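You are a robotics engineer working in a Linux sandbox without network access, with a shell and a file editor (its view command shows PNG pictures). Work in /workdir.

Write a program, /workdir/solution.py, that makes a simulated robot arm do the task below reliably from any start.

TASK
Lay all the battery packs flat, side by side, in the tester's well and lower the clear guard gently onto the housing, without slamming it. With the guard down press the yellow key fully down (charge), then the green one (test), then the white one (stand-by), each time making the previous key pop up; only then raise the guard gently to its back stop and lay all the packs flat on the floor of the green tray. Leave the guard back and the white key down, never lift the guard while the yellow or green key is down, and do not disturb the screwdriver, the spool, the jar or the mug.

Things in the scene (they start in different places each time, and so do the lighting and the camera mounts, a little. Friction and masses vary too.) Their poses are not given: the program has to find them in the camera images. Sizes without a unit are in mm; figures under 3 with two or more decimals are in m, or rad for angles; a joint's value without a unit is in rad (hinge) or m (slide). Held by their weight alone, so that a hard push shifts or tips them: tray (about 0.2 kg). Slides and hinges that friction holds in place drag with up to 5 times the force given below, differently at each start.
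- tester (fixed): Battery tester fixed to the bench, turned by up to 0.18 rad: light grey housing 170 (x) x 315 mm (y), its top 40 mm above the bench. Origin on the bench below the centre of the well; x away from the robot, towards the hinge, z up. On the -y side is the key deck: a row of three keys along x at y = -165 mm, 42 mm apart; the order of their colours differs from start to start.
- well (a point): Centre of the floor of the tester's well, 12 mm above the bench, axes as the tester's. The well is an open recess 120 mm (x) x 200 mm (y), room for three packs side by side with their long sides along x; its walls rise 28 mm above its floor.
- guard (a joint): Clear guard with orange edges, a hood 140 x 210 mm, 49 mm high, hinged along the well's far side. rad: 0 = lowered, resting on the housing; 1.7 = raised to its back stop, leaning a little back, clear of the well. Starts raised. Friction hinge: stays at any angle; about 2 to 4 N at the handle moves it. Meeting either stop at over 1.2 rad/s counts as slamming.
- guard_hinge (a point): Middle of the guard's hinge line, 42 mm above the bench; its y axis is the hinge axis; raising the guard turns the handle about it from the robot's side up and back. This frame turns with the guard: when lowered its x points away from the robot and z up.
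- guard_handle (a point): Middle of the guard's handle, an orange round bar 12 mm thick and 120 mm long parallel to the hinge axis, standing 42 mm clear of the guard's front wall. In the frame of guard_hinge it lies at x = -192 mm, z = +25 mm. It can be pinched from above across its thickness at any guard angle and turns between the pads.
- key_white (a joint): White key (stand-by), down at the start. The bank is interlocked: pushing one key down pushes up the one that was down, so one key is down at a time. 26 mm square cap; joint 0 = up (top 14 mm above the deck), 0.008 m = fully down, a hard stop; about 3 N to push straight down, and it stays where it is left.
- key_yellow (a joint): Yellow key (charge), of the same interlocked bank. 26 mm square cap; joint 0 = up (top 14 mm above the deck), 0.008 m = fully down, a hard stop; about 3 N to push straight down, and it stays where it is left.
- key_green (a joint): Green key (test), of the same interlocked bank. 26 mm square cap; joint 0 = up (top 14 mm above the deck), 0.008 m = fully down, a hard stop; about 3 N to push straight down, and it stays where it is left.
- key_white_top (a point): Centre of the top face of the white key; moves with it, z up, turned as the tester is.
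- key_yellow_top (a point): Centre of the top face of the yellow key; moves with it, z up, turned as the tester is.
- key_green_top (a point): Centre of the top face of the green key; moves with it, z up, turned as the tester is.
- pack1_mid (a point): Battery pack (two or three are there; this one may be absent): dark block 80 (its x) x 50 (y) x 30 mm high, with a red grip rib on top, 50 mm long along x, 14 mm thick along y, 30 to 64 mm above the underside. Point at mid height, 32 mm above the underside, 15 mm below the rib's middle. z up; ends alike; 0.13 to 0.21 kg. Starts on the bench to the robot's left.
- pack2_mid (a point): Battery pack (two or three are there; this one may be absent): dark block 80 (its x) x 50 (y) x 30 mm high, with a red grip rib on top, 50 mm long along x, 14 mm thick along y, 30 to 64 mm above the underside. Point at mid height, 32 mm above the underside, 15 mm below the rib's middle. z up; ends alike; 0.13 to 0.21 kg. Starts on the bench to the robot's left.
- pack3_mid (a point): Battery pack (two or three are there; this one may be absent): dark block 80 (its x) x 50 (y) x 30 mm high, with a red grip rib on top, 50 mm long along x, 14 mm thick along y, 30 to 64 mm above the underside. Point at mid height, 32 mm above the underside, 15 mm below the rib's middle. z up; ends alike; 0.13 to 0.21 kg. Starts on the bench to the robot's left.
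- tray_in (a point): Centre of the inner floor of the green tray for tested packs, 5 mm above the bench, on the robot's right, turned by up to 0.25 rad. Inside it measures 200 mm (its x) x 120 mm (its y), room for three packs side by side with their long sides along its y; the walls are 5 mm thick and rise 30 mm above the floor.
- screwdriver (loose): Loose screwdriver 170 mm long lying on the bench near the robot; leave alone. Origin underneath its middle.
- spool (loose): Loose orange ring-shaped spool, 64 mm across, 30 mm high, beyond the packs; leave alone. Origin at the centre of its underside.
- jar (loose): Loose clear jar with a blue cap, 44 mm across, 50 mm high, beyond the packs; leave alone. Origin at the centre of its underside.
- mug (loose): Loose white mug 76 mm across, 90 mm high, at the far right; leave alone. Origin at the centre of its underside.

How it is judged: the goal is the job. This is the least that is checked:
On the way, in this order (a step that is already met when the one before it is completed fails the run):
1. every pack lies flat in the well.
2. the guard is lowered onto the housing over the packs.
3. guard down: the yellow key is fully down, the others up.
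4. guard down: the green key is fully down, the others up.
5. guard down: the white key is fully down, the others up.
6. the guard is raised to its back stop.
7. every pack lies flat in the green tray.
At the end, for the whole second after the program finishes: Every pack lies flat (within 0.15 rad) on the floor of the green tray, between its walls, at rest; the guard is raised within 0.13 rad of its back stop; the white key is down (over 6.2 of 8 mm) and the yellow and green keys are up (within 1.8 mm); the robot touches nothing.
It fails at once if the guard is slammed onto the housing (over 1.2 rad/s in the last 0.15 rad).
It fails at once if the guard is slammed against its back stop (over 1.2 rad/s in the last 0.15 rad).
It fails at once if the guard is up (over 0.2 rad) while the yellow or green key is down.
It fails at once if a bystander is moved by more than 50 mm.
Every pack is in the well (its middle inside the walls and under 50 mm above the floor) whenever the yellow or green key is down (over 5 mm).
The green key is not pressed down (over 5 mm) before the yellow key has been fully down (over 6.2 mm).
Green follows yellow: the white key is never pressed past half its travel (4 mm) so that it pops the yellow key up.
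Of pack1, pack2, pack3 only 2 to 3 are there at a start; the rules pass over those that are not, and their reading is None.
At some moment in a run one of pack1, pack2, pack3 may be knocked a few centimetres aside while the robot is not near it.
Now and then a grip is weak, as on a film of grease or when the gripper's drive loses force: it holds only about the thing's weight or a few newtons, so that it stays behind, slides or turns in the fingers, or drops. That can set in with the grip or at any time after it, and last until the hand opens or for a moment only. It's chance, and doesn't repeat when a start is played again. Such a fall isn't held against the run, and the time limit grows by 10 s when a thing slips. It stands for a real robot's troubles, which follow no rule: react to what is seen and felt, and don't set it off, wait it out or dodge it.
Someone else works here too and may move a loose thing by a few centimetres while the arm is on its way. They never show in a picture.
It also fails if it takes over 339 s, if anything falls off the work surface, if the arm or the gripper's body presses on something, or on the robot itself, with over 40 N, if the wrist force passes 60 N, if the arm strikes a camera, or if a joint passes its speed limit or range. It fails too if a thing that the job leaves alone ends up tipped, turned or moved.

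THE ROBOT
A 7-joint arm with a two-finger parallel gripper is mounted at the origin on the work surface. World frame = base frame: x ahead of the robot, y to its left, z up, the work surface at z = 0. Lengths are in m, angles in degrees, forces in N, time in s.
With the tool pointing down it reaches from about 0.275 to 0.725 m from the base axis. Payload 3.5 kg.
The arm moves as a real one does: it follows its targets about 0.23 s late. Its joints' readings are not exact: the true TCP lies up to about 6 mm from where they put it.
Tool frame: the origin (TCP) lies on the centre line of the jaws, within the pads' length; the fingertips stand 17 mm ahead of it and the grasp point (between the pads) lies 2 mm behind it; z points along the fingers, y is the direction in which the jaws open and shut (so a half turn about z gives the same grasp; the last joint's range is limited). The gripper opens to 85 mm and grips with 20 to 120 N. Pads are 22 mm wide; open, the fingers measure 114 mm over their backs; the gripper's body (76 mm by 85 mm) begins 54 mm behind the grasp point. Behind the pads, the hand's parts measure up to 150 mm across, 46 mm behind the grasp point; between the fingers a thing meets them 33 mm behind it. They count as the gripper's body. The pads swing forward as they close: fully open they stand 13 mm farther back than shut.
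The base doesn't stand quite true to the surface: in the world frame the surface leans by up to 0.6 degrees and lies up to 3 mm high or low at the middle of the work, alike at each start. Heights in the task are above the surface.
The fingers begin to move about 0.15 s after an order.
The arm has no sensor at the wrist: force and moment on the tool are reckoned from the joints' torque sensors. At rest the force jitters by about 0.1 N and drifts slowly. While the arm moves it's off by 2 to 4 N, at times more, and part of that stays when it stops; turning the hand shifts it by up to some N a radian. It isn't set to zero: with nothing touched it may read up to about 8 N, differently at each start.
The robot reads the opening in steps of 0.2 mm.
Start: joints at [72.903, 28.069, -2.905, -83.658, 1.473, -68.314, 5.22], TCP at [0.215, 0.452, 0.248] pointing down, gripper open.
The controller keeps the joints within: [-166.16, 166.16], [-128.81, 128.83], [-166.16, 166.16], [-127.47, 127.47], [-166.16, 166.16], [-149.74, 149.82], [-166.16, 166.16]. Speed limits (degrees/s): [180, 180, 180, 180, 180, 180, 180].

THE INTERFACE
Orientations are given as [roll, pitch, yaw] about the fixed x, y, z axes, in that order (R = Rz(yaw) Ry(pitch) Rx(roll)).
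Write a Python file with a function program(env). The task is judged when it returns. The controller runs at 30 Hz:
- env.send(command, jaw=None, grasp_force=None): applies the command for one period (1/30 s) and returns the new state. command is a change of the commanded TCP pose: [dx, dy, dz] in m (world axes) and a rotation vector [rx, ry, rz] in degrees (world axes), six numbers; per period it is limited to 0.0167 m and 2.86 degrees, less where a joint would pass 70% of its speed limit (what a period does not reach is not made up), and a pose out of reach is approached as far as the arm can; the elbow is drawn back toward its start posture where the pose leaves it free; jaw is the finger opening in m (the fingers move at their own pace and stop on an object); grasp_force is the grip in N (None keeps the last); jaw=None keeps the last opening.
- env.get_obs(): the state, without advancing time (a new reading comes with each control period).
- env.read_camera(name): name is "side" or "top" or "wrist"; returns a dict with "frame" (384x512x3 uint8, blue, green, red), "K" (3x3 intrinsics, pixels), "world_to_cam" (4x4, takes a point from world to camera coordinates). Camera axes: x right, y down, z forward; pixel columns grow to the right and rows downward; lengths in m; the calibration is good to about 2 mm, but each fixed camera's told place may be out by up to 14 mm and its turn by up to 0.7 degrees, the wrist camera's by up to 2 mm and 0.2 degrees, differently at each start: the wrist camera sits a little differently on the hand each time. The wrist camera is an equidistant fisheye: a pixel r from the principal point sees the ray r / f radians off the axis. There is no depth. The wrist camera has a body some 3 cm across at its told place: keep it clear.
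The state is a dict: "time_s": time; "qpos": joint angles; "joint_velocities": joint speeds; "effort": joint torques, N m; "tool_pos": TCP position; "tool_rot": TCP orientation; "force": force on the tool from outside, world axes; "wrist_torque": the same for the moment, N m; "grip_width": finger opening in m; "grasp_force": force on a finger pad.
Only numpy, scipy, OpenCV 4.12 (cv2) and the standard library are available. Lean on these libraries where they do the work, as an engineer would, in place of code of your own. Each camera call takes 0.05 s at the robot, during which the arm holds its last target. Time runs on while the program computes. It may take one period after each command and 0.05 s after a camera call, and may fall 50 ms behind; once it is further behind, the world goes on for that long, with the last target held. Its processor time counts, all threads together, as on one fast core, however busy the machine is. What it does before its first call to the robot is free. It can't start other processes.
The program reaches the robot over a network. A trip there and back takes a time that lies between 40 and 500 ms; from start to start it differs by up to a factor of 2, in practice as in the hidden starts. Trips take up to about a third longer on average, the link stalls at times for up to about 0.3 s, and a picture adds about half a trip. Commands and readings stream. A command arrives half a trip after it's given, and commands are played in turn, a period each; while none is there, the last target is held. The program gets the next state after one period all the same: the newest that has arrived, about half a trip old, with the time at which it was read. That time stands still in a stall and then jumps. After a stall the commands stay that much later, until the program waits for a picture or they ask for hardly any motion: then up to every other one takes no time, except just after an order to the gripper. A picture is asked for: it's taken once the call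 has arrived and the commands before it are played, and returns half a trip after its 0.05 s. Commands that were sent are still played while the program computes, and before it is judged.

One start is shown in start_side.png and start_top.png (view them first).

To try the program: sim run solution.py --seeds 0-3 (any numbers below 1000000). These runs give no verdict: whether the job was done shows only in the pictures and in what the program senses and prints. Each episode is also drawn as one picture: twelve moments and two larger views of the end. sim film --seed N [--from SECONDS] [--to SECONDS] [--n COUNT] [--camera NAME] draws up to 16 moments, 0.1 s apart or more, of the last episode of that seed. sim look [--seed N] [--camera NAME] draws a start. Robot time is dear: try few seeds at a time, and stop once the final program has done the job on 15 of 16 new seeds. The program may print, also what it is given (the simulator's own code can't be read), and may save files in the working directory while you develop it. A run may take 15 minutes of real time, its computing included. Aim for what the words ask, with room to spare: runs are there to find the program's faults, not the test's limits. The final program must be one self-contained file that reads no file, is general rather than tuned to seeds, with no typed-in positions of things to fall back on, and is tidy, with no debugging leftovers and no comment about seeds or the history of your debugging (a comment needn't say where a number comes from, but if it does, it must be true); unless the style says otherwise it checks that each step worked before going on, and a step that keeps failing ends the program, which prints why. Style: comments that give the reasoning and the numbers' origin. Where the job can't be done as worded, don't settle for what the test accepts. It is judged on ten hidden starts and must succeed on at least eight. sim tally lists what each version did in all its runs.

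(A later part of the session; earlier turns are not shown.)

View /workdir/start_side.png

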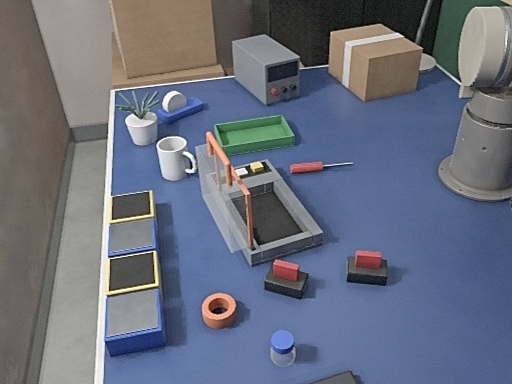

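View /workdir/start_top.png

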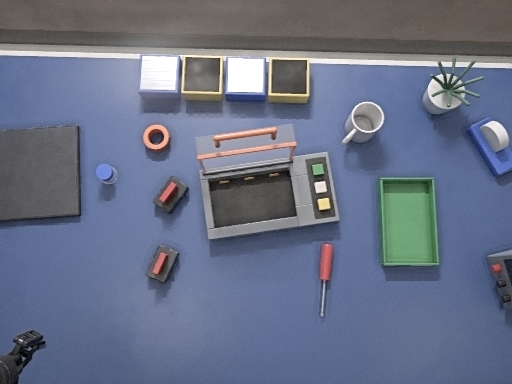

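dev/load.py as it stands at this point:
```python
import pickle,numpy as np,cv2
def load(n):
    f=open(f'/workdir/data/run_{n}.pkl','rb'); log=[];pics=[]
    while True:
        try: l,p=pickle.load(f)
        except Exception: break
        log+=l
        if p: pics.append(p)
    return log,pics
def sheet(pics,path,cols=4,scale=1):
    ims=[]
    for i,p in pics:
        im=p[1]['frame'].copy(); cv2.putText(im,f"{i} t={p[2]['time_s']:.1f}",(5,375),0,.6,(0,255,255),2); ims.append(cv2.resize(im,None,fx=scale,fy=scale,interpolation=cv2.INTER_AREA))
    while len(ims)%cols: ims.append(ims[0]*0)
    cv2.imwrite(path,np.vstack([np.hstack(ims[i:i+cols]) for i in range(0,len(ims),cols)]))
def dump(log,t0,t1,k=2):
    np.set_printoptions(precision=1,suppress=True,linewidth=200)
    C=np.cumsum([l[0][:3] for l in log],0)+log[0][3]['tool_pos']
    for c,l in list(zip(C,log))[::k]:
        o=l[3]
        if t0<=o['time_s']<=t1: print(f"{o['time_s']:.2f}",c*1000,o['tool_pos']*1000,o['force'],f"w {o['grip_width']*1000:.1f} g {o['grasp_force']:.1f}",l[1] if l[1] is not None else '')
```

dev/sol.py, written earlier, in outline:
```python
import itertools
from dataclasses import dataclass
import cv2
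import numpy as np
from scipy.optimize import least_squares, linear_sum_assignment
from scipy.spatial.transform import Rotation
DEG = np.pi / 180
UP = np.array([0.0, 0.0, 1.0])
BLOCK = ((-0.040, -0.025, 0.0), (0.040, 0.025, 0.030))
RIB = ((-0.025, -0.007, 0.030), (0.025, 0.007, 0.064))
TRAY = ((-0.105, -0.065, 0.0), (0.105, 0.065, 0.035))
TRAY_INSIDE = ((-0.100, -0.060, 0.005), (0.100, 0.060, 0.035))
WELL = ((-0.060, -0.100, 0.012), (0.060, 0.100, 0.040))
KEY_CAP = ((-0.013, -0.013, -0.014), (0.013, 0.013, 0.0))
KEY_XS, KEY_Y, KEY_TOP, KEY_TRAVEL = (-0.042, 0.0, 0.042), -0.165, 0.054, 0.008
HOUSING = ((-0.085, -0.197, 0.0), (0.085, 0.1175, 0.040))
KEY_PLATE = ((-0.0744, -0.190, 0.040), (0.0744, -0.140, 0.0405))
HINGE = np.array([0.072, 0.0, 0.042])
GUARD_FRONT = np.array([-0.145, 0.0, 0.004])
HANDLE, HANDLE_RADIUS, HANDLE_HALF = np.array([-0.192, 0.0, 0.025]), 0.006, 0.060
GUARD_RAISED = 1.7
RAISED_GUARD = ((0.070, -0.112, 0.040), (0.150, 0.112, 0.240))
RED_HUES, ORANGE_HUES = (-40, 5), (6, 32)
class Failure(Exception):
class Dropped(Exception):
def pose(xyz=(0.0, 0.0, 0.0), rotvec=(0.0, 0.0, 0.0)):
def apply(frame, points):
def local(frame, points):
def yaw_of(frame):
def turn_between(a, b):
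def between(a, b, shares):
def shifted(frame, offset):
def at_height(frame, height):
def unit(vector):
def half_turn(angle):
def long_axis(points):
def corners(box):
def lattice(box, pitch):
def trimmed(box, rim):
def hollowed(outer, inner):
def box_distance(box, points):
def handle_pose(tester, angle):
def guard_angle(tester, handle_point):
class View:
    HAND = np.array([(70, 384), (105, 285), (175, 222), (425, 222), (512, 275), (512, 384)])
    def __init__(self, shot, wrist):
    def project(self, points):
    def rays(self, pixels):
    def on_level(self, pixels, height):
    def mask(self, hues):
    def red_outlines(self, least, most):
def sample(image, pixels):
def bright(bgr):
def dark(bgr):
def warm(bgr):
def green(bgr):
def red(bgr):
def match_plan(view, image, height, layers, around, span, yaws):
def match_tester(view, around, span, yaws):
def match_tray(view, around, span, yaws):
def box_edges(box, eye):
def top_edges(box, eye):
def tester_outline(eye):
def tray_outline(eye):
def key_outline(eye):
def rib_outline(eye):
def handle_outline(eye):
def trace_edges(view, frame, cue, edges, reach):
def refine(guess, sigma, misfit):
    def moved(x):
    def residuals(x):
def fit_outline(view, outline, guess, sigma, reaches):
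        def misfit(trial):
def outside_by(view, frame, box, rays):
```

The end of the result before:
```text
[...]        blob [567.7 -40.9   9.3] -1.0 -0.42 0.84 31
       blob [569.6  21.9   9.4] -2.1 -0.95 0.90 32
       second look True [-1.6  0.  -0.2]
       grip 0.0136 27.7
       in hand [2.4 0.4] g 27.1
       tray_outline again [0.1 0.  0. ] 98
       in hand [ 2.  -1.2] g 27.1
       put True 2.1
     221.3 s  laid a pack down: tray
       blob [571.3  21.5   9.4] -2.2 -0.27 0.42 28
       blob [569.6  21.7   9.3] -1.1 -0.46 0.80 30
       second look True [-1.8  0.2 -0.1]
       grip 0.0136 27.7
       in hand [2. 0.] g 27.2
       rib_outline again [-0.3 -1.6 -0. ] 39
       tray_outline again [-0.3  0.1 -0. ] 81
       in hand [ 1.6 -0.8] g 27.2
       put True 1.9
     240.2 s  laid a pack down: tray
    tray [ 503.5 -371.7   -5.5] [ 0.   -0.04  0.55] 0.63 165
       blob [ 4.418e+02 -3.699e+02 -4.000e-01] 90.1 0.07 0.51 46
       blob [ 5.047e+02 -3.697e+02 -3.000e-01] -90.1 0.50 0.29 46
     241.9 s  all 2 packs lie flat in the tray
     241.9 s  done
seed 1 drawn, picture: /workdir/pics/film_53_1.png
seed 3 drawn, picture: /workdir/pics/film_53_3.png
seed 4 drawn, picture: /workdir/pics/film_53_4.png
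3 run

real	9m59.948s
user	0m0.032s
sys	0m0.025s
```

```bash
cd /workdir; python3 - <<'E'
import sys; sys.path.insert(0,'/workdir/dev')
from load import *
from sol import *
log,pics=load(7971); log3,pics3=load(99447)
print('s4 put false');dump(log,98,110.5,8)
print('s3 put 6.6');dump(log3,153.5,160,4)
def crop(p,f=3): 
    v=View(p[1],True); m=v.mask(RED_HUES); im=cv2.resize(p[1]['frame'][170:350,250:370],None,fx=f,fy=f,interpolation=cv2.INTER_CUBIC)
    im=(255*(im/255.)**.6).astype(np.uint8)
    cs,_=cv2.findContours(cv2.resize(m[170:350,250:370],None,fx=f,fy=f,interpolation=0),cv2.RETR_LIST,cv2.CHAIN_APPROX_NONE); cv2.drawContours(im,cs,-1,(0,255,0),1); return im
ih=[p for p in pics if .012<p[2]['grip_width']<.02]
print([round(p[2]['time_s']) for p in ih])
cv2.imwrite('data/m.png',np.vstack([np.hstack([crop(ih[i]) for i in r]) for r in [(0,1,4,5,6),(7,8,9,10,11)]]))
E
```

View /workdir/data/m.png

View /workdir/pics/film_53_1.png

```text
s4 put false
98.13 [486.2 339.5 107.3] [477.9 377.3 111.5] [-4.9  2.4 -4.1] w 13.6 g 25.3 
98.39 [497.5 295.6 107.3] [480.8 365.8 111.3] [-6.4  4.  -4.2] w 13.6 g 25.3 
98.70 [511.3 242.4 107.3] [490.9 327.8 111.6] [-5.7  3.4 -3. ] w 13.6 g 25.3 
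98.97 [526.1 185.1 107.3] [503.1 281.4 111.7] [-5.3  4.  -3.4] w 13.6 g 25.3 
99.13 [540.6 129.1 107.3] [511.3 250.3 111.9] [-5.   3.5 -3.7] w 13.6 g 25.3 
99.49 [553.3  79.9 107.3] [530.6 174.8 112.5] [-6.   5.3 -4. ] w 13.6 g 25.3 
99.74 [562.9  42.8 107.3] [542.5 128.  112.4] [-5.9  4.8 -3.7] w 13.6 g 25.3 
100.03 [567.9  23.3 107.3] [554.4  74.7 111.5] [-5.3  4.6 -4.9] w 13.6 g 25.3 
100.28 [568.4  21.6 107.3] [563.1  42.1 112.6] [-5.3  3.2 -3.5] w 13.6 g 25.3 
100.53 [568.4  21.6 107.3] [568.4  25.6 112. ] [-4.4  4.4 -3.5] w 13.6 g 25.3 
101.36 [568.4  21.6  98.7] [569.7  21.5 111.3] [-4.8  4.  -2.5] w 13.6 g 25.3 
101.62 [568.4  21.6  76.1] [569.5  21.2 110.9] [-5.5  4.2 -1.8] w 13.6 g 25.3 
101.88 [568.4  21.6  67.6] [570.8  21.9  99. ] [-4.9  3.3 -2. ] w 13.6 g 25.3 
102.14 [568.4  21.6  67.6] [569.5  21.8  78.2] [-4.4  3.6 -3. ] w 13.6 g 25.3 
102.42 [568.4  21.6  67.6] [569.8  21.7  72.5] [-5.   4.6 -2.1] w 13.6 g 25.3 
102.69 [568.4  21.6  67.6] [569.1  21.6  71.6] [-4.7  4.4 -2.3] w 13.6 g 25.3 
102.93 [568.4  21.6  66.8] [569.2  21.6  71.5] [-5.2  4.3 -3.4] w 13.6 g 25.3 
103.22 [568.4  21.6  66.5] [569.8  21.7  71.6] [-5.3  4.5 -3.4] w 13.6 g 25.3 
103.47 [568.4  21.6  66. ] [569.6  21.7  70.8] [-5.1  4.1 -3.5] w 13.6 g 25.3 
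103.71 [568.4  21.6  65.8] [569.6  21.7  70.7] [-5.   4.2 -3.6] w 13.6 g 25.3 
104.03 [568.4  21.6  65.3] [569.4  21.7  70.1] [-5.1  4.3 -3.4] w 13.6 g 25.3 
104.28 [568.4  21.6  65. ] [569.4  21.7  69.8] [-4.9  4.7 -3.3] w 13.6 g 25.3 
104.54 [568.4  21.6  64.5] [569.6  21.7  69.3] [-4.8  4.3 -3.5] w 13.6 g 25.3 
104.77 [568.4  21.6  64.3] [569.7  21.7  69.2] [-4.9  4.5 -3.3] w 13.6 g 25.3 
105.08 [568.4  21.6  63.8] [569.6  21.7  68.6] [-5.1  4.5 -3.6] w 13.6 g 25.3 
105.36 [568.4  21.6  63.5] [569.7  21.7  68.3] [-5.1  4.5 -3.5] w 13.6 g 25.3 
105.62 [568.4  21.6  63.1] [569.7  21.7  67.9] [-4.8  4.7 -3.2] w 13.6 g 25.3 
105.87 [568.4  21.6  62.7] [569.7  21.7  67.5] [-4.9  4.5 -3.1] w 13.6 g 25.3 
106.13 [568.4  21.6  62.4] [569.7  21.7  67.2] [-4.9  4.1 -2.8] w 13.6 g 25.3 
106.40 [568.4  21.6  62. ] [569.7  21.7  66.8] [-4.6  4.5 -2.9] w 13.6 g 25.3 
106.67 [568.4  21.6  61.6] [569.7  21.7  66.4] [-4.5  4.3 -3. ] w 13.6 g 25.3 
106.94 [568.4  21.6  61.2] [569.7  21.7  66. ] [-4.8  4.5 -3. ] w 13.6 g 25.3 
107.18 [568.4  21.6  60.8] [569.7  21.7  65.6] [-4.5  4.7 -3.3] w 13.6 g 25.3 
107.49 [568.4  21.6  60.4] [569.7  21.7  65.2] [-4.5  4.7 -3.6] w 13.6 g 25.3 
107.75 [568.4  21.6  60.1] [569.7  21.7  64.9] [-4.7  5.  -2.9] w 13.6 g 25.5 
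108.00 [568.4  21.6  59.9] [569.9  21.6  64.8] [-5.5  4.8  0.2] w 13.6 g 26.0 
108.29 [568.4  21.6  59.6] [570.   21.6  64.4] [-4.6  4.4  0.1] w 13.6 g 26.4 
108.55 [568.4  21.6  59.3] [569.8  21.7  64. ] [-4.2  4.   0.2] w 13.6 g 26.7 
108.82 [568.4  21.6  58.9] [569.7  21.7  63.6] [-4.8  4.1  0.5] w 13.6 g 27.1 
109.08 [568.4  21.6  58.7] [569.6  21.7  63.5] [-5.1  3.8  0.8] w 13.6 g 27.3 
109.36 [568.4  21.6  58.1] [569.5  21.7  62.9] [-5.8  3.5  0.8] w 13.6 g 27.9 
109.62 [568.4  21.6  57.8] [569.5  21.7  62.6] [-6.2  3.5  0.8] w 13.6 g 28.3 
109.86 [568.4  21.6  57.5] [569.7  21.8  62.2] [-6.2  3.5  0.8] w 13.6 g 28.7 
110.15 [568.4  21.6  57.5] [569.7  21.8  61.8] [-5.2  3.9 -1.8] w 14.9 g 0.0 
110.22 [568.4  21.6  57.5] [569.4  22.   61.4] [-5.6  4.  -2.2] w 24.4 g 0.0 
s3 put 6.6
153.57 [ 513.  -214.9  121.9] [ 531.3 -120.9  125.6] [ 3.1 -1.   0.2] w 13.3 g 31.4 
153.70 [ 508.  -242.9  121.9] [ 526.3 -149.5  125.5] [ 2.7 -0.4 -0.8] w 13.3 g 31.4 
153.81 [ 503.4 -269.4  121.9] [ 522.2 -172.9  125.4] [ 1.3 -1.9 -1.9] w 13.3 g 31.4 
153.95 [ 499.  -294.   121.9] [ 516.9 -203.5  125.3] [ 1.9 -1.8 -1.4] w 13.3 g 31.4 
154.07 [ 495.1 -316.   121.9] [ 512.3 -229.8  125.1] [ 0.7 -1.7 -1.7] w 13.3 g 31.4 
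154.23 [ 491.8 -335.   121.9] [ 506.7 -261.   124.6] [ 1.3 -1.6 -1.3] w 13.3 g 31.4 
154.37 [ 489.1 -350.4  121.9] [ 502.3 -285.9  124.4] [ 1.2 -1.9 -1. ] w 13.3 g 31.4 
154.50 [ 487.1 -361.7  121.9] [ 498.1 -308.6  124.4] [ 1.3 -1.2 -0.5] w 13.3 g 31.4 
154.63 [ 485.9 -368.3  121.9] [ 493.8 -329.5  125.1] [-0.3 -1.8 -0.8] w 13.3 g 31.4 
154.76 [ 485.6 -369.8  121.9] [ 491.1 -344.4  124.7] [ 0.7 -1.1 -1.6] w 13.3 g 31.4 
154.90 [ 485.6 -369.8  121.9] [ 488.5 -357.5  124.6] [ 0.4 -2.  -0.4] w 13.3 g 31.4 
155.02 [ 485.6 -369.8  121.9] [ 487.5 -364.3  125.1] [ 0.7 -0.6 -1.1] w 13.3 g 31.4 
155.17 [ 485.6 -369.8  121.9] [ 486.5 -367.8  124.1] [ 0.1 -1.4 -1.4] w 13.3 g 31.4 
155.62 [ 485.6 -369.8  121.1] [ 486.9 -369.4  126. ] [ 1.  -1.8 -2.2] w 13.3 g 31.4 
155.74 [ 485.6 -369.8  115.8] [ 486.9 -369.6  126.1] [ 1.  -1.5 -2.5] w 13.3 g 31.4 
155.88 [ 485.6 -369.8  106.7] [ 487.  -369.8  125.6] [ 0.7 -2.1 -1.7] w 13.3 g 31.4 
156.02 [ 485.6 -369.8   95.5] [ 487.3 -369.7  122.4] [ 0.7 -2.7 -0.6] w 13.3 g 31.4 
156.14 [ 485.6 -369.8   83.6] [ 487.8 -370.   117.3] [ 1.  -3.2  1.1] w 13.3 g 31.4 
156.29 [ 485.6 -369.8   72.7] [ 487.2 -369.8  105.8] [ 0.4 -2.8  0.6] w 13.3 g 31.4 
156.40 [ 485.6 -369.8   64.5] [ 487.1 -369.7   96.5] [ 1.  -1.5  0.8] w 13.3 g 31.4 
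156.55 [ 485.6 -369.8   60.3] [ 486.9 -369.7   83.8] [ 0.9 -1.5  0.3] w 13.3 g 31.4 
156.67 [ 485.6 -369.8   60.2] [ 486.8 -369.6   75.3] [ 0.2 -1.9 -0.2] w 13.3 g 31.4 
156.82 [ 485.6 -369.8   60.2] [ 486.8 -369.6   68. ] [ 0.6 -2.2 -0.4] w 13.3 g 31.4 
156.95 [ 485.6 -369.8   60.2] [ 487.1 -370.3   66.4] [-0.3 -1.5  6. ] w 13.3 g 32.3 
157.07 [ 485.6 -369.8   60.2] [ 487. -371.   66.] [-1.9  3.5 21.7] w 13.3 g 34.7 
157.22 [ 485.6 -369.8   60.2] [ 487.1 -371.2   66. ] [-2.4  3.  21. ] w 13.3 g 34.5 
157.34 [ 485.6 -369.8   60.2] [ 487.1 -371.2   66. ] [-2.4  3.3 21.5] w 13.3 g 34.6 
157.47 [ 485.6 -369.8   60.2] [ 487.1 -371.2   66. ] [-2.5  3.5 21.7] w 13.3 g 34.6 
157.61 [ 485.6 -369.8   60.2] [ 487.1 -371.2   66. ] [-2.5  3.5 21.9] w 13.3 g 34.6 
157.75 [ 485.6 -369.8   60.2] [ 487.1 -371.2   66. ] [-2.4  3.5 21.8] w 13.3 g 34.7 
157.88 [ 485.6 -369.8   60.2] [ 487.1 -371.2   66. ] [-2.5  3.6 21.7] w 13.3 g 34.7 
158.01 [ 485.6 -369.8   60.2] [ 487.1 -371.2   66. ] [-2.5  3.6 21.7] w 13.3 g 34.7 
158.15 [ 485.6 -369.8   60.2] [ 487.1 -371.2   66. ] [-2.5  3.7 21.7] w 13.3 g 34.7 
158.28 [ 485.6 -369.8   60.2] [ 487.1 -371.2   66. ] [-2.6  3.7 21.7] w 13.3 g 34.7 
158.39 [ 485.6 -369.8   60.2] [ 487.1 -371.2   66. ] [-2.5  3.7 21.6] w 13.3 g 34.7 
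158.55 [ 485.6 -369.8   60.2] [ 487.1 -371.2   66. ] [-2.4  3.7 21.7] w 13.3 g 34.7 
158.68 [ 485.6 -369.8   60.2] [ 487.1 -371.2   66. ] [-2.4  3.7 21.6] w 13.3 g 34.7 
158.82 [ 485.6 -369.8   59.9] [ 487.1 -371.2   66. ] [-2.4  3.8 21.7] w 13.3 g 34.7 
158.96 [ 485.6 -369.8   59.4] [ 487.1 -371.2   66. ] [-2.4  3.8 21.6] w 13.3 g 34.7 
159.08 [ 485.6 -369.8   59.1] [ 487.2 -371.4   66. ] [-2.   3.8 22. ] w 13.3 g 34.7 
159.22 [ 485.6 -369.8   59.1] [ 487.3 -371.5   65.9] [-2.1  4.9 26.1] w 13.3 g 35.2 
159.35 [ 485.6 -369.8   60. ] [ 487.4 -371.6   65.9] [-2.8  5.7 27.6] w 13.3 g 35.4 
159.48 [ 485.6 -369.8   60. ] [ 487.4 -371.6   65.9] [-3.2  6.5 29. ] w 13.3 g 35.6 
159.61 [ 485.6 -369.8   60. ] [ 487.4 -371.6   65.9] [-3.1  5.6 27.1] w 13.3 g 35.5 
159.75 [ 485.6 -369.8   60. ] [ 486.3 -369.6   62.6] [-0.4 -2.3 -1. ] w 26.6 g 0.0 
159.88 [ 485.6 -369.8   60. ] [ 486.7 -369.8   63.2] [ 0.2 -2.3  0.9] w 40.0 g 0.0 
[11, 13, 37, 38, 62, 63, 66, 96, 98, 101, 210, 211, 214, 228, 230, 233]
```

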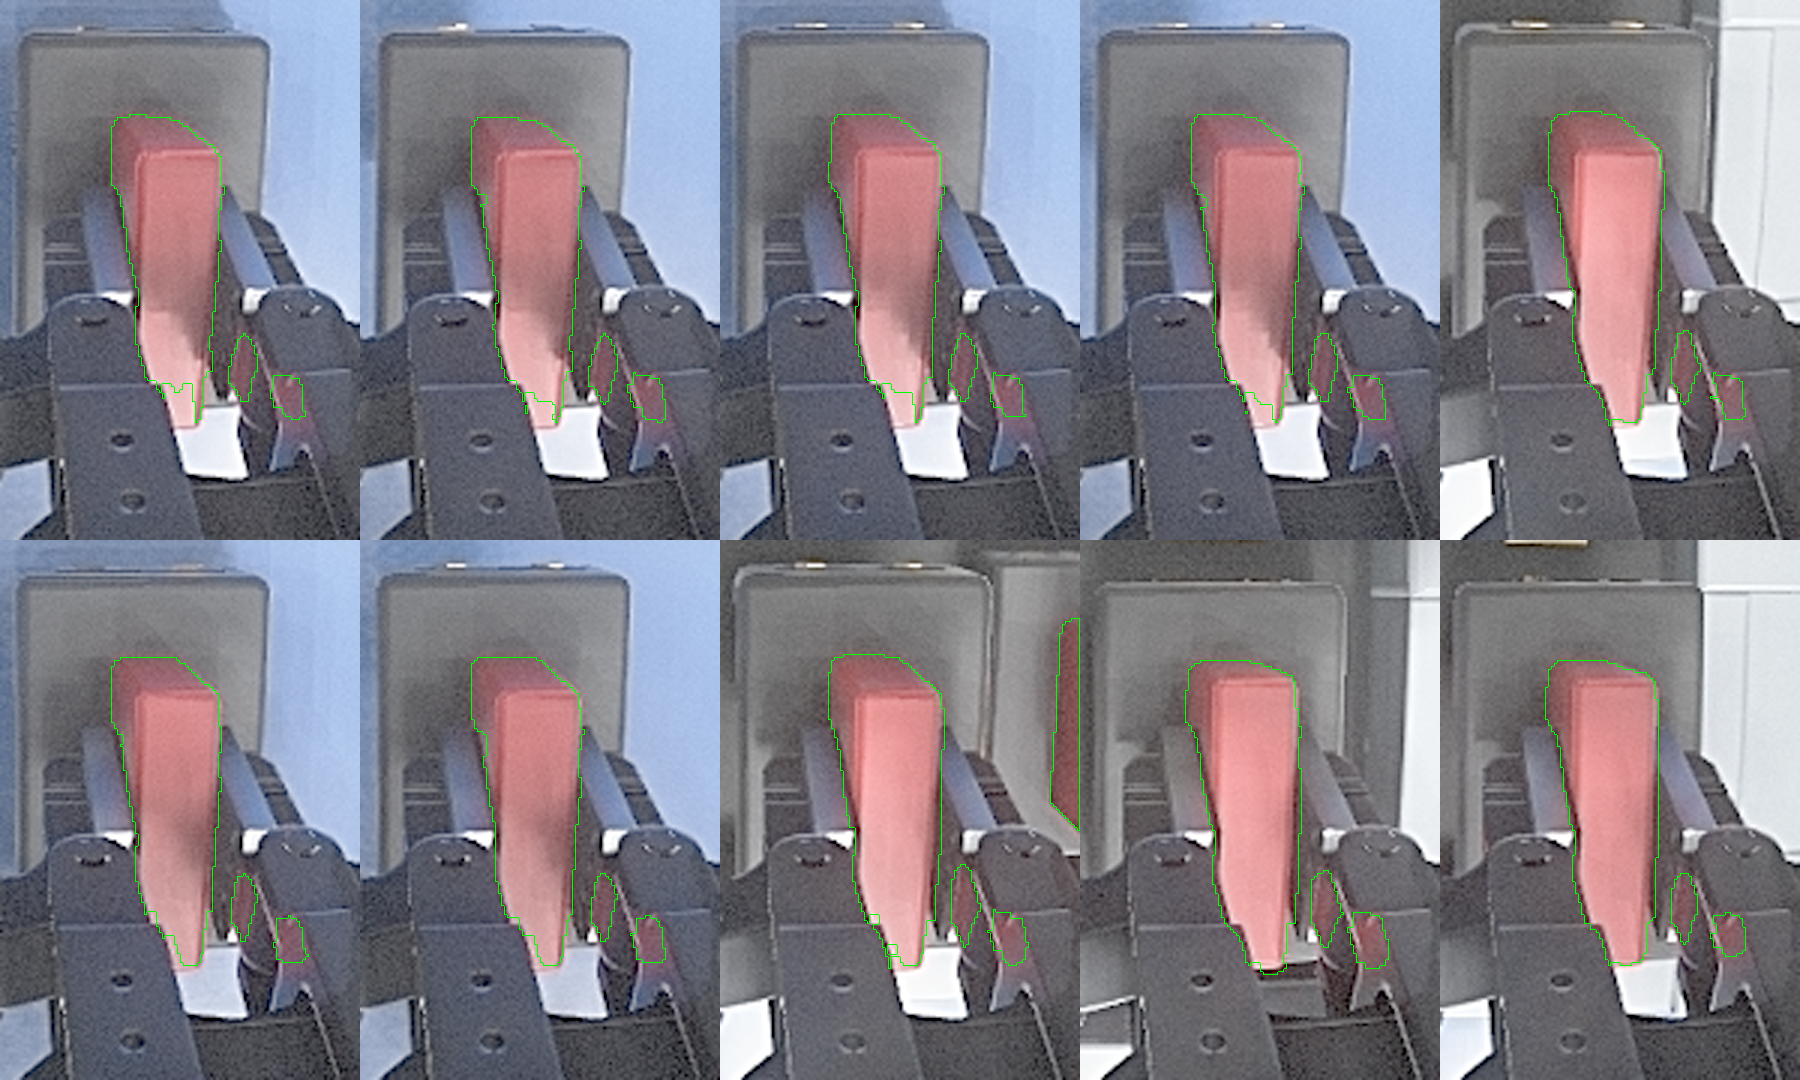

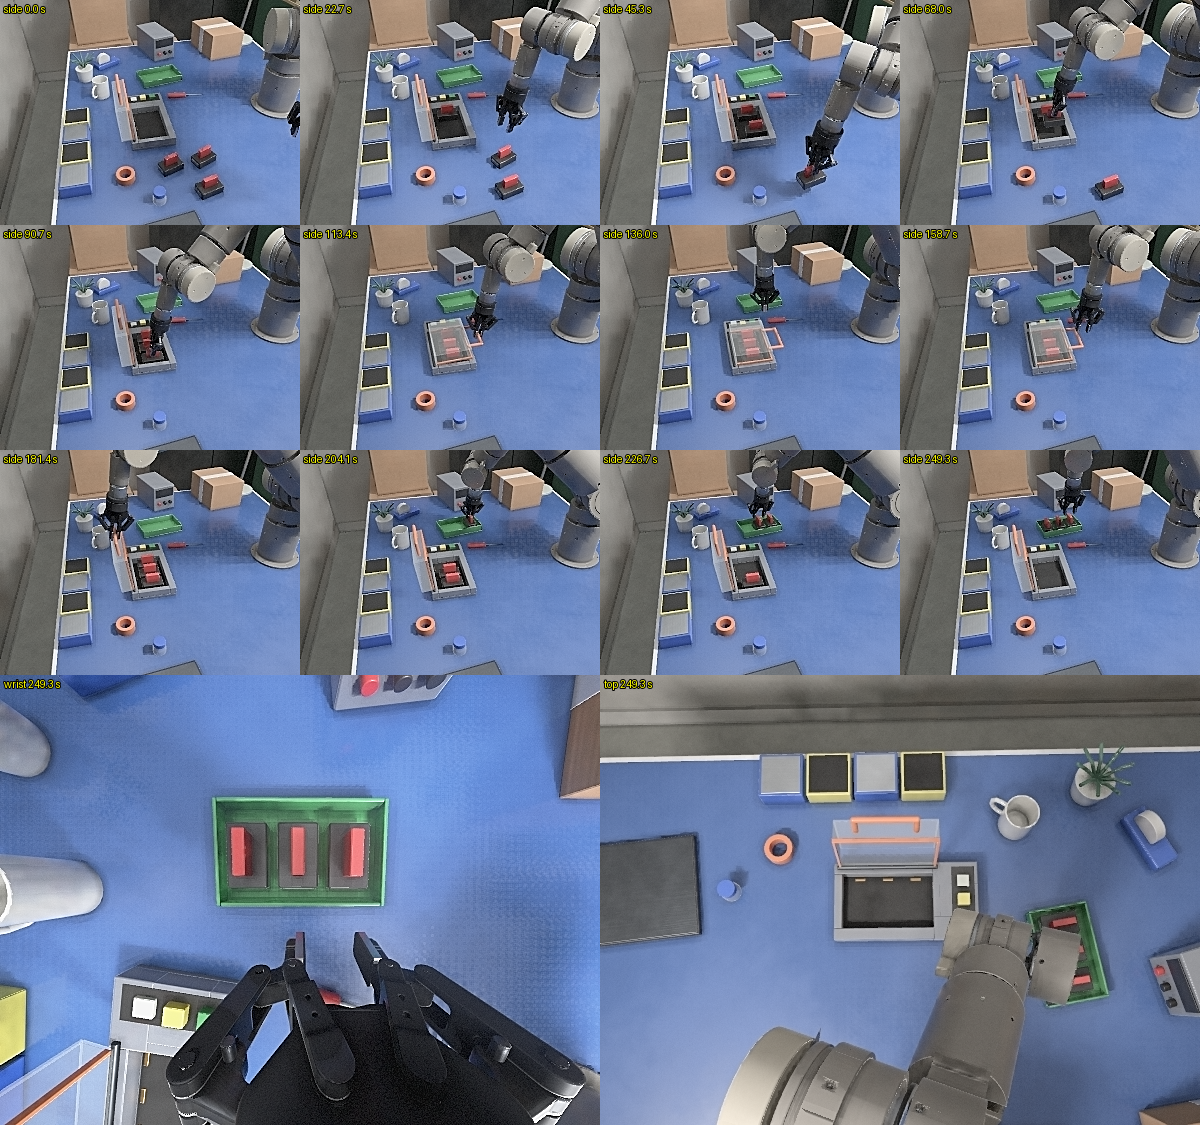

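```bash
cd /workdir; python3 - <<'E'
import sys; sys.path.insert(0,'/workdir/dev')
from load import *
from sol import *
log3,pics3=load(99447)
dump(log3,149,153.7,3)
ih=[p for p in pics3 if .012<p[2]['grip_width']<.02]
print([round(p[2]['time_s'],1) for p in ih])
def crop(p,f=4): 
    im=cv2.resize(p[1]['frame'][160:340,235:365],None,fx=f,fy=f,interpolation=cv2.INTER_CUBIC)
    im=(255*(im/255.)**.6).astype(np.uint8); im[::40,::3]=(0,255,255); im[::3,::40]=(0,255,255); return im
cv2.imwrite('data/m.png',np.hstack([crop(p) for p in ih[-3:]]))
log,pics=load(81885); print('raise'); dump(log,160,168,6)
E
```

View /workdir/data/m.png

```text
149.08 [556.9  34.2  73.7] [558.5  34.7 110.5] [ 2.9 -0.4  2.2] w 40.0 g 0.0 
149.19 [556.9  34.1  68.5] [559.   34.8 105.6] [ 2.7 -0.8  1.8] w 40.0 g 0.0 
149.29 [556.9  34.1  65.3] [559.8  35.   99.9] [ 2.1 -1.9  0.6] w 40.0 g 0.0 
149.37 [556.9  34.1  64.7] [559.6  35.   94.8] [ 3.  -2.1  1.6] w 40.0 g 0.0 
149.48 [556.9  34.1  64.7] [558.7  34.7  86.3] [ 3.1 -1.7  1.1] w 40.0 g 0.0 
149.57 [556.9  34.1  64.7] [558.4  34.6  80.8] [ 2.3 -1.5  2.4] w 40.0 g 0.0 0.0
149.67 [556.9  34.1  64.7] [558.2  34.5  75.4] [ 1.  -1.4  2.4] w 40.0 g 0.0 
149.78 [556.9  34.1  64.7] [557.8  34.3  71.3] [ 0.4 -0.8  2.1] w 40.0 g 0.0 
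149.88 [556.9  34.1  64.7] [557.   34.   69.4] [ 0.5 -0.3  2.2] w 40.0 g 0.0 
149.98 [556.9  34.1  64.7] [556.9  34.   68.8] [ 0.8 -0.5  1.9] w 40.0 g 0.0 
150.08 [556.9  34.1  64.7] [557.9  34.2  69. ] [ 1.1 -0.6  1.3] w 30.4 g 0.0 
150.18 [556.9  34.1  64.7] [558.4  34.4  69.1] [ 1.3 -0.5  1.5] w 15.4 g 0.0 
150.28 [556.9  34.1  64.7] [558.6  34.4  69.1] [ 1.2 -0.4  2.7] w 13.4 g 29.8 
150.38 [556.9  34.1  64.7] [558.6  34.3  69.1] [ 1.  -0.6  4. ] w 13.4 g 29.9 
150.91 [556.9  34.1  68.9] [558.6  34.3  69.1] [ 1.7 -0.6  7.1] w 13.4 g 30.3 
151.01 [556.9  34.1  79.5] [558.6  34.3  69.1] [ 1.8 -0.6  7.1] w 13.4 g 30.3 
151.10 [556.9  34.1  93.3] [558.4  34.3  69.1] [ 2.4 -0.5  5.7] w 13.4 g 30.2 
151.21 [556.9  34.1 107. ] [555.8  34.   69.8] [ 2.9 -1.5 -1.2] w 13.4 g 29.3 
151.29 [556.9  34.1 117.6] [555.4  33.8  75.8] [ 3.6 -2.1 -2.7] w 13.4 g 29.3 
151.40 [556.9  34.1 121.9] [557.3  34.   89.7] [ 3.5 -1.8 -2.1] w 13.4 g 29.3 
151.50 [556.9  34.1 121.9] [558.3  34.2 103.4] [ 2.  -0.5 -1.6] w 13.4 g 29.3 
151.59 [556.9  34.1 121.9] [558.6  34.4 114. ] [ 2.1 -1.5 -1.3] w 13.4 g 29.3 
151.70 [556.9  34.1 121.9] [558.8  34.4 121.8] [ 1.9 -0.7 -1.3] w 13.4 g 29.3 
152.07 [556.6  32.6 121.9] [557.9  34.2 125.3] [ 2.3 -0.2 -1.8] w 13.4 g 29.3 
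152.08 [555.8  28.1 121.9] [557.9  34.2 125.3] [ 2.4 -0.3 -1.7] w 13.4 g 29.3 
152.24 [554.5  20.9 121.9] [558.   34.2 125.7] [ 2.3 -0.1 -2.1] w 13.4 g 29.3 
152.37 [552.8  11.2 121.9] [558.   33.7 126. ] [ 2.5  0.  -2.3] w 13.4 g 29.3 
152.47 [550.7  -0.7 121.9] [558.   32.4 126.5] [ 2.6  1.3 -1.8] w 13.4 g 29.3 
152.57 [548.3 -14.6 121.9] [557.7  28.4 127.5] [ 2.7 -1.1 -1.3] w 13.4 g 29.3 
152.66 [545.5 -30.4 121.9] [556.4  22.4 127.1] [ 2.7  0.3 -1.4] w 13.4 g 29.1 
152.78 [542.5 -47.7 121.9] [554.3  12.1 126.3] [ 3.2  0.5 -2.6] w 13.3 g 31.4 
152.87 [539.2 -66.3 121.9] [552.6   2.5 126.2] [ 1.6  1.  -2.2] w 13.3 g 31.4 
152.97 [535.7 -86.1 121.9] [550.3 -10.7 126. ] [ 2.6 -0.5 -1.8] w 13.3 g 31.4 
153.05 [ 532.  -106.7  121.9] [548.1 -23.4 125.9] [ 2.1 -0.  -0.1] w 13.3 g 31.4 
153.17 [ 528.3 -127.9  121.9] [544.8 -42.7 125.8] [ 2.5 -1.4 -0.9] w 13.3 g 31.4 
153.27 [ 524.5 -149.6  121.9] [541.7 -60.7 125.8] [ 1.8 -0.8 -1.3] w 13.3 g 31.4 
153.38 [ 520.6 -171.5  121.9] [538.1 -81.6 125.7] [ 3.1 -0.6 -0.9] w 13.3 g 31.4 
153.45 [ 516.8 -193.4  121.9] [535.5 -96.6 125.7] [ 2.4 -0.7 -1.7] w 13.3 g 31.4 
153.57 [ 513.  -214.9  121.9] [ 531.3 -120.9  125.6] [ 3.1 -1.   0.2] w 13.3 g 31.4 
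153.67 [ 509.2 -236.   121.9] [ 527.6 -142.3  125.5] [ 2.3 -1.1  0.3] w 13.3 g 31.4 
[10.5, 11.7, 14.8, 29.4, 30.5, 33.4, 132.8, 134.2, 137.4, 150.8, 151.9, 155.6]
raise
160.00 [468.9  44.6  65.3] [463.9  46.1 105.5] [-8.2  2.9 -1.2] w 32.0 g 0.0 
160.22 [469.6  44.6  61.2] [465.8  45.4  96.7] [-7.2  1.6 -2.1] w 32.0 g 0.0 
160.42 [469.6  44.6  61.2] [467.6  45.1  84.3] [-7.5  3.6 -1.8] w 32.0 g 0.0 
160.60 [469.6  44.6  61.2] [469.2  44.8  73. ] [-6.9  3.3 -2. ] w 32.0 g 0.0 
160.82 [469.6  44.6  61.2] [469.5  44.5  66.2] [-8.4  3.2 -1.4] w 32.0 g 0.0 
161.03 [469.6  44.6  61.2] [470.4  45.3  65.3] [-7.6  3.3 -1.7] w 32.0 g 0.0 
161.21 [469.6  44.6  61.2] [470.9  44.5  65.4] [-8.3  4.  -1.2] w 32.0 g 0.0 
161.43 [469.6  44.6  61.2] [471.3  44.8  65.4] [-8.2  3.9 -1.2] w 32.0 g 0.0 
161.58 [469.6  44.6  61.2] [471.1  44.8  65.4] [-8.2  4.  -1.3] w 32.0 g 0.0 
161.82 [469.6  44.6  61.2] [471.   44.8  65.4] [-8.4  3.8 -1.1] w 32.0 g 0.0 
162.02 [469.6  44.6  61.2] [470.9  44.7  65.4] [-8.5  4.  -1.3] w 32.0 g 0.0 
162.22 [469.6  44.6  61.2] [470.9  44.7  65.4] [-8.5  4.  -1.3] w 32.0 g 0.0 
162.42 [469.6  44.6  61.2] [470.9  44.7  65.4] [-8.5  4.  -1.3] w 32.0 g 0.0 
162.62 [469.6  44.6  61.2] [470.9  44.7  65.4] [-8.5  3.9 -1.3] w 32.0 g 0.0 
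162.82 [469.6  44.6  61.2] [470.9  44.7  65.4] [-8.5  3.9 -1.4] w 32.0 g 0.0 
163.02 [469.6  44.6  61.2] [470.9  44.7  65.4] [-8.6  3.9 -1.5] w 19.9 g 0.0 
163.22 [469.6  44.6  61.2] [469.4  44.7  65.1] [-13.5   4.5   3.2] w 10.8 g 38.2 
163.43 [469.6  44.6  61.5] [469.4  44.7  65.1] [-14.9   4.9   4.6] w 10.8 g 38.4 
163.62 [469.8  44.6  62.8] [469.4  44.7  65.1] [-14.7   4.8   4.4] w 10.8 g 38.3 
163.81 [470.1  44.5  65.2] [469.4  44.7  65.1] [-14.7   4.8   4.3] w 10.8 g 38.3 
163.99 [470.7  44.5  68.6] [469.4  44.7  65.2] [-13.4   4.4   0.7] w 10.8 g 38.0 
164.22 [471.5  44.5  73. ] [469.4  44.7  65.4] [-11.8   3.7  -8.7] w 10.8 g 37.0 
164.42 [472.6  44.5  78.2] [469.7  44.7  67.5] [-13.7   4.3  -9.1] w 10.8 g 37.0 
164.62 [474.2  44.4  84.2] [470.2  44.7  71. ] [-14.4   4.4  -9.7] w 10.8 g 36.9 
164.80 [476.1  44.3  90.9] [470.8  44.7  74.7] [-15.3   5.3 -10.9] w 10.8 g 36.9 
165.01 [478.5  44.3  98.2] [471.8  44.7  79.9] [-14.8   4.  -11.1] w 10.8 g 36.8 
165.19 [481.4  44.2 106.1] [472.9  44.6  85.1] [-15.    4.8  -9.6] w 10.8 g 36.7 
165.43 [485.   44.1 114.4] [474.7  44.6  92.6] [-16.    4.7  -8.8] w 10.8 g 36.6 
165.62 [489.2  44.  123. ] [476.7  44.5  99.7] [-17.7   3.9  -9. ] w 10.8 g 36.4 
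165.79 [494.   43.9 131.8] [478.7  44.5 106. ] [-18.2   3.8  -8.5] w 10.8 g 36.3 
166.02 [499.5  43.8 140.8] [482.1  44.5 115.2] [-19.1   2.2  -8.1] w 10.8 g 36.2 
166.22 [505.8  43.7 149.7] [485.8  44.4 123.9] [-21.2   3.7  -6.9] w 10.8 g 36.1 
166.42 [512.7  43.5 158.6] [489.8  44.2 132.3] [-22.3   6.8  -5. ] w 10.8 g 36.2 
166.62 [520.2  43.4 167.2] [494.5  44.1 141.1] [-25.9   7.7  -2.3] w 10.8 g 36.2 
166.82 [528.4  43.2 175.6] [499.8  44.  149.9] [-29.6   7.9   0.5] w 10.8 g 36.4 
166.98 [537.2  43.  183.6] [504.7  43.9 157.2] [-33.    9.7   3.4] w 10.8 g 36.7 
167.22 [546.5  42.9 191.1] [512.3  43.7 167.3] [-37.    9.8  10.6] w 10.8 g 37.2 
167.42 [554.5  42.7 197.1] [519.7  43.6 175.9] [-43.   11.3  18.7] w 10.8 g 37.9 0.032
167.61 [554.5  42.7 197.1] [527.8  43.4 184.4] [-47.2  10.9  26. ] w 10.8 g 38.5 
167.82 [554.5  42.7 197.1] [540.3  43.2 195.2] [-39.6  10.2  23.5] w 10.8 g 38.2 
167.99 [554.5  42.7 197.1] [550.4  43.  201.2] [-18.4   3.9   2.3] w 14.3 g 5.1
```

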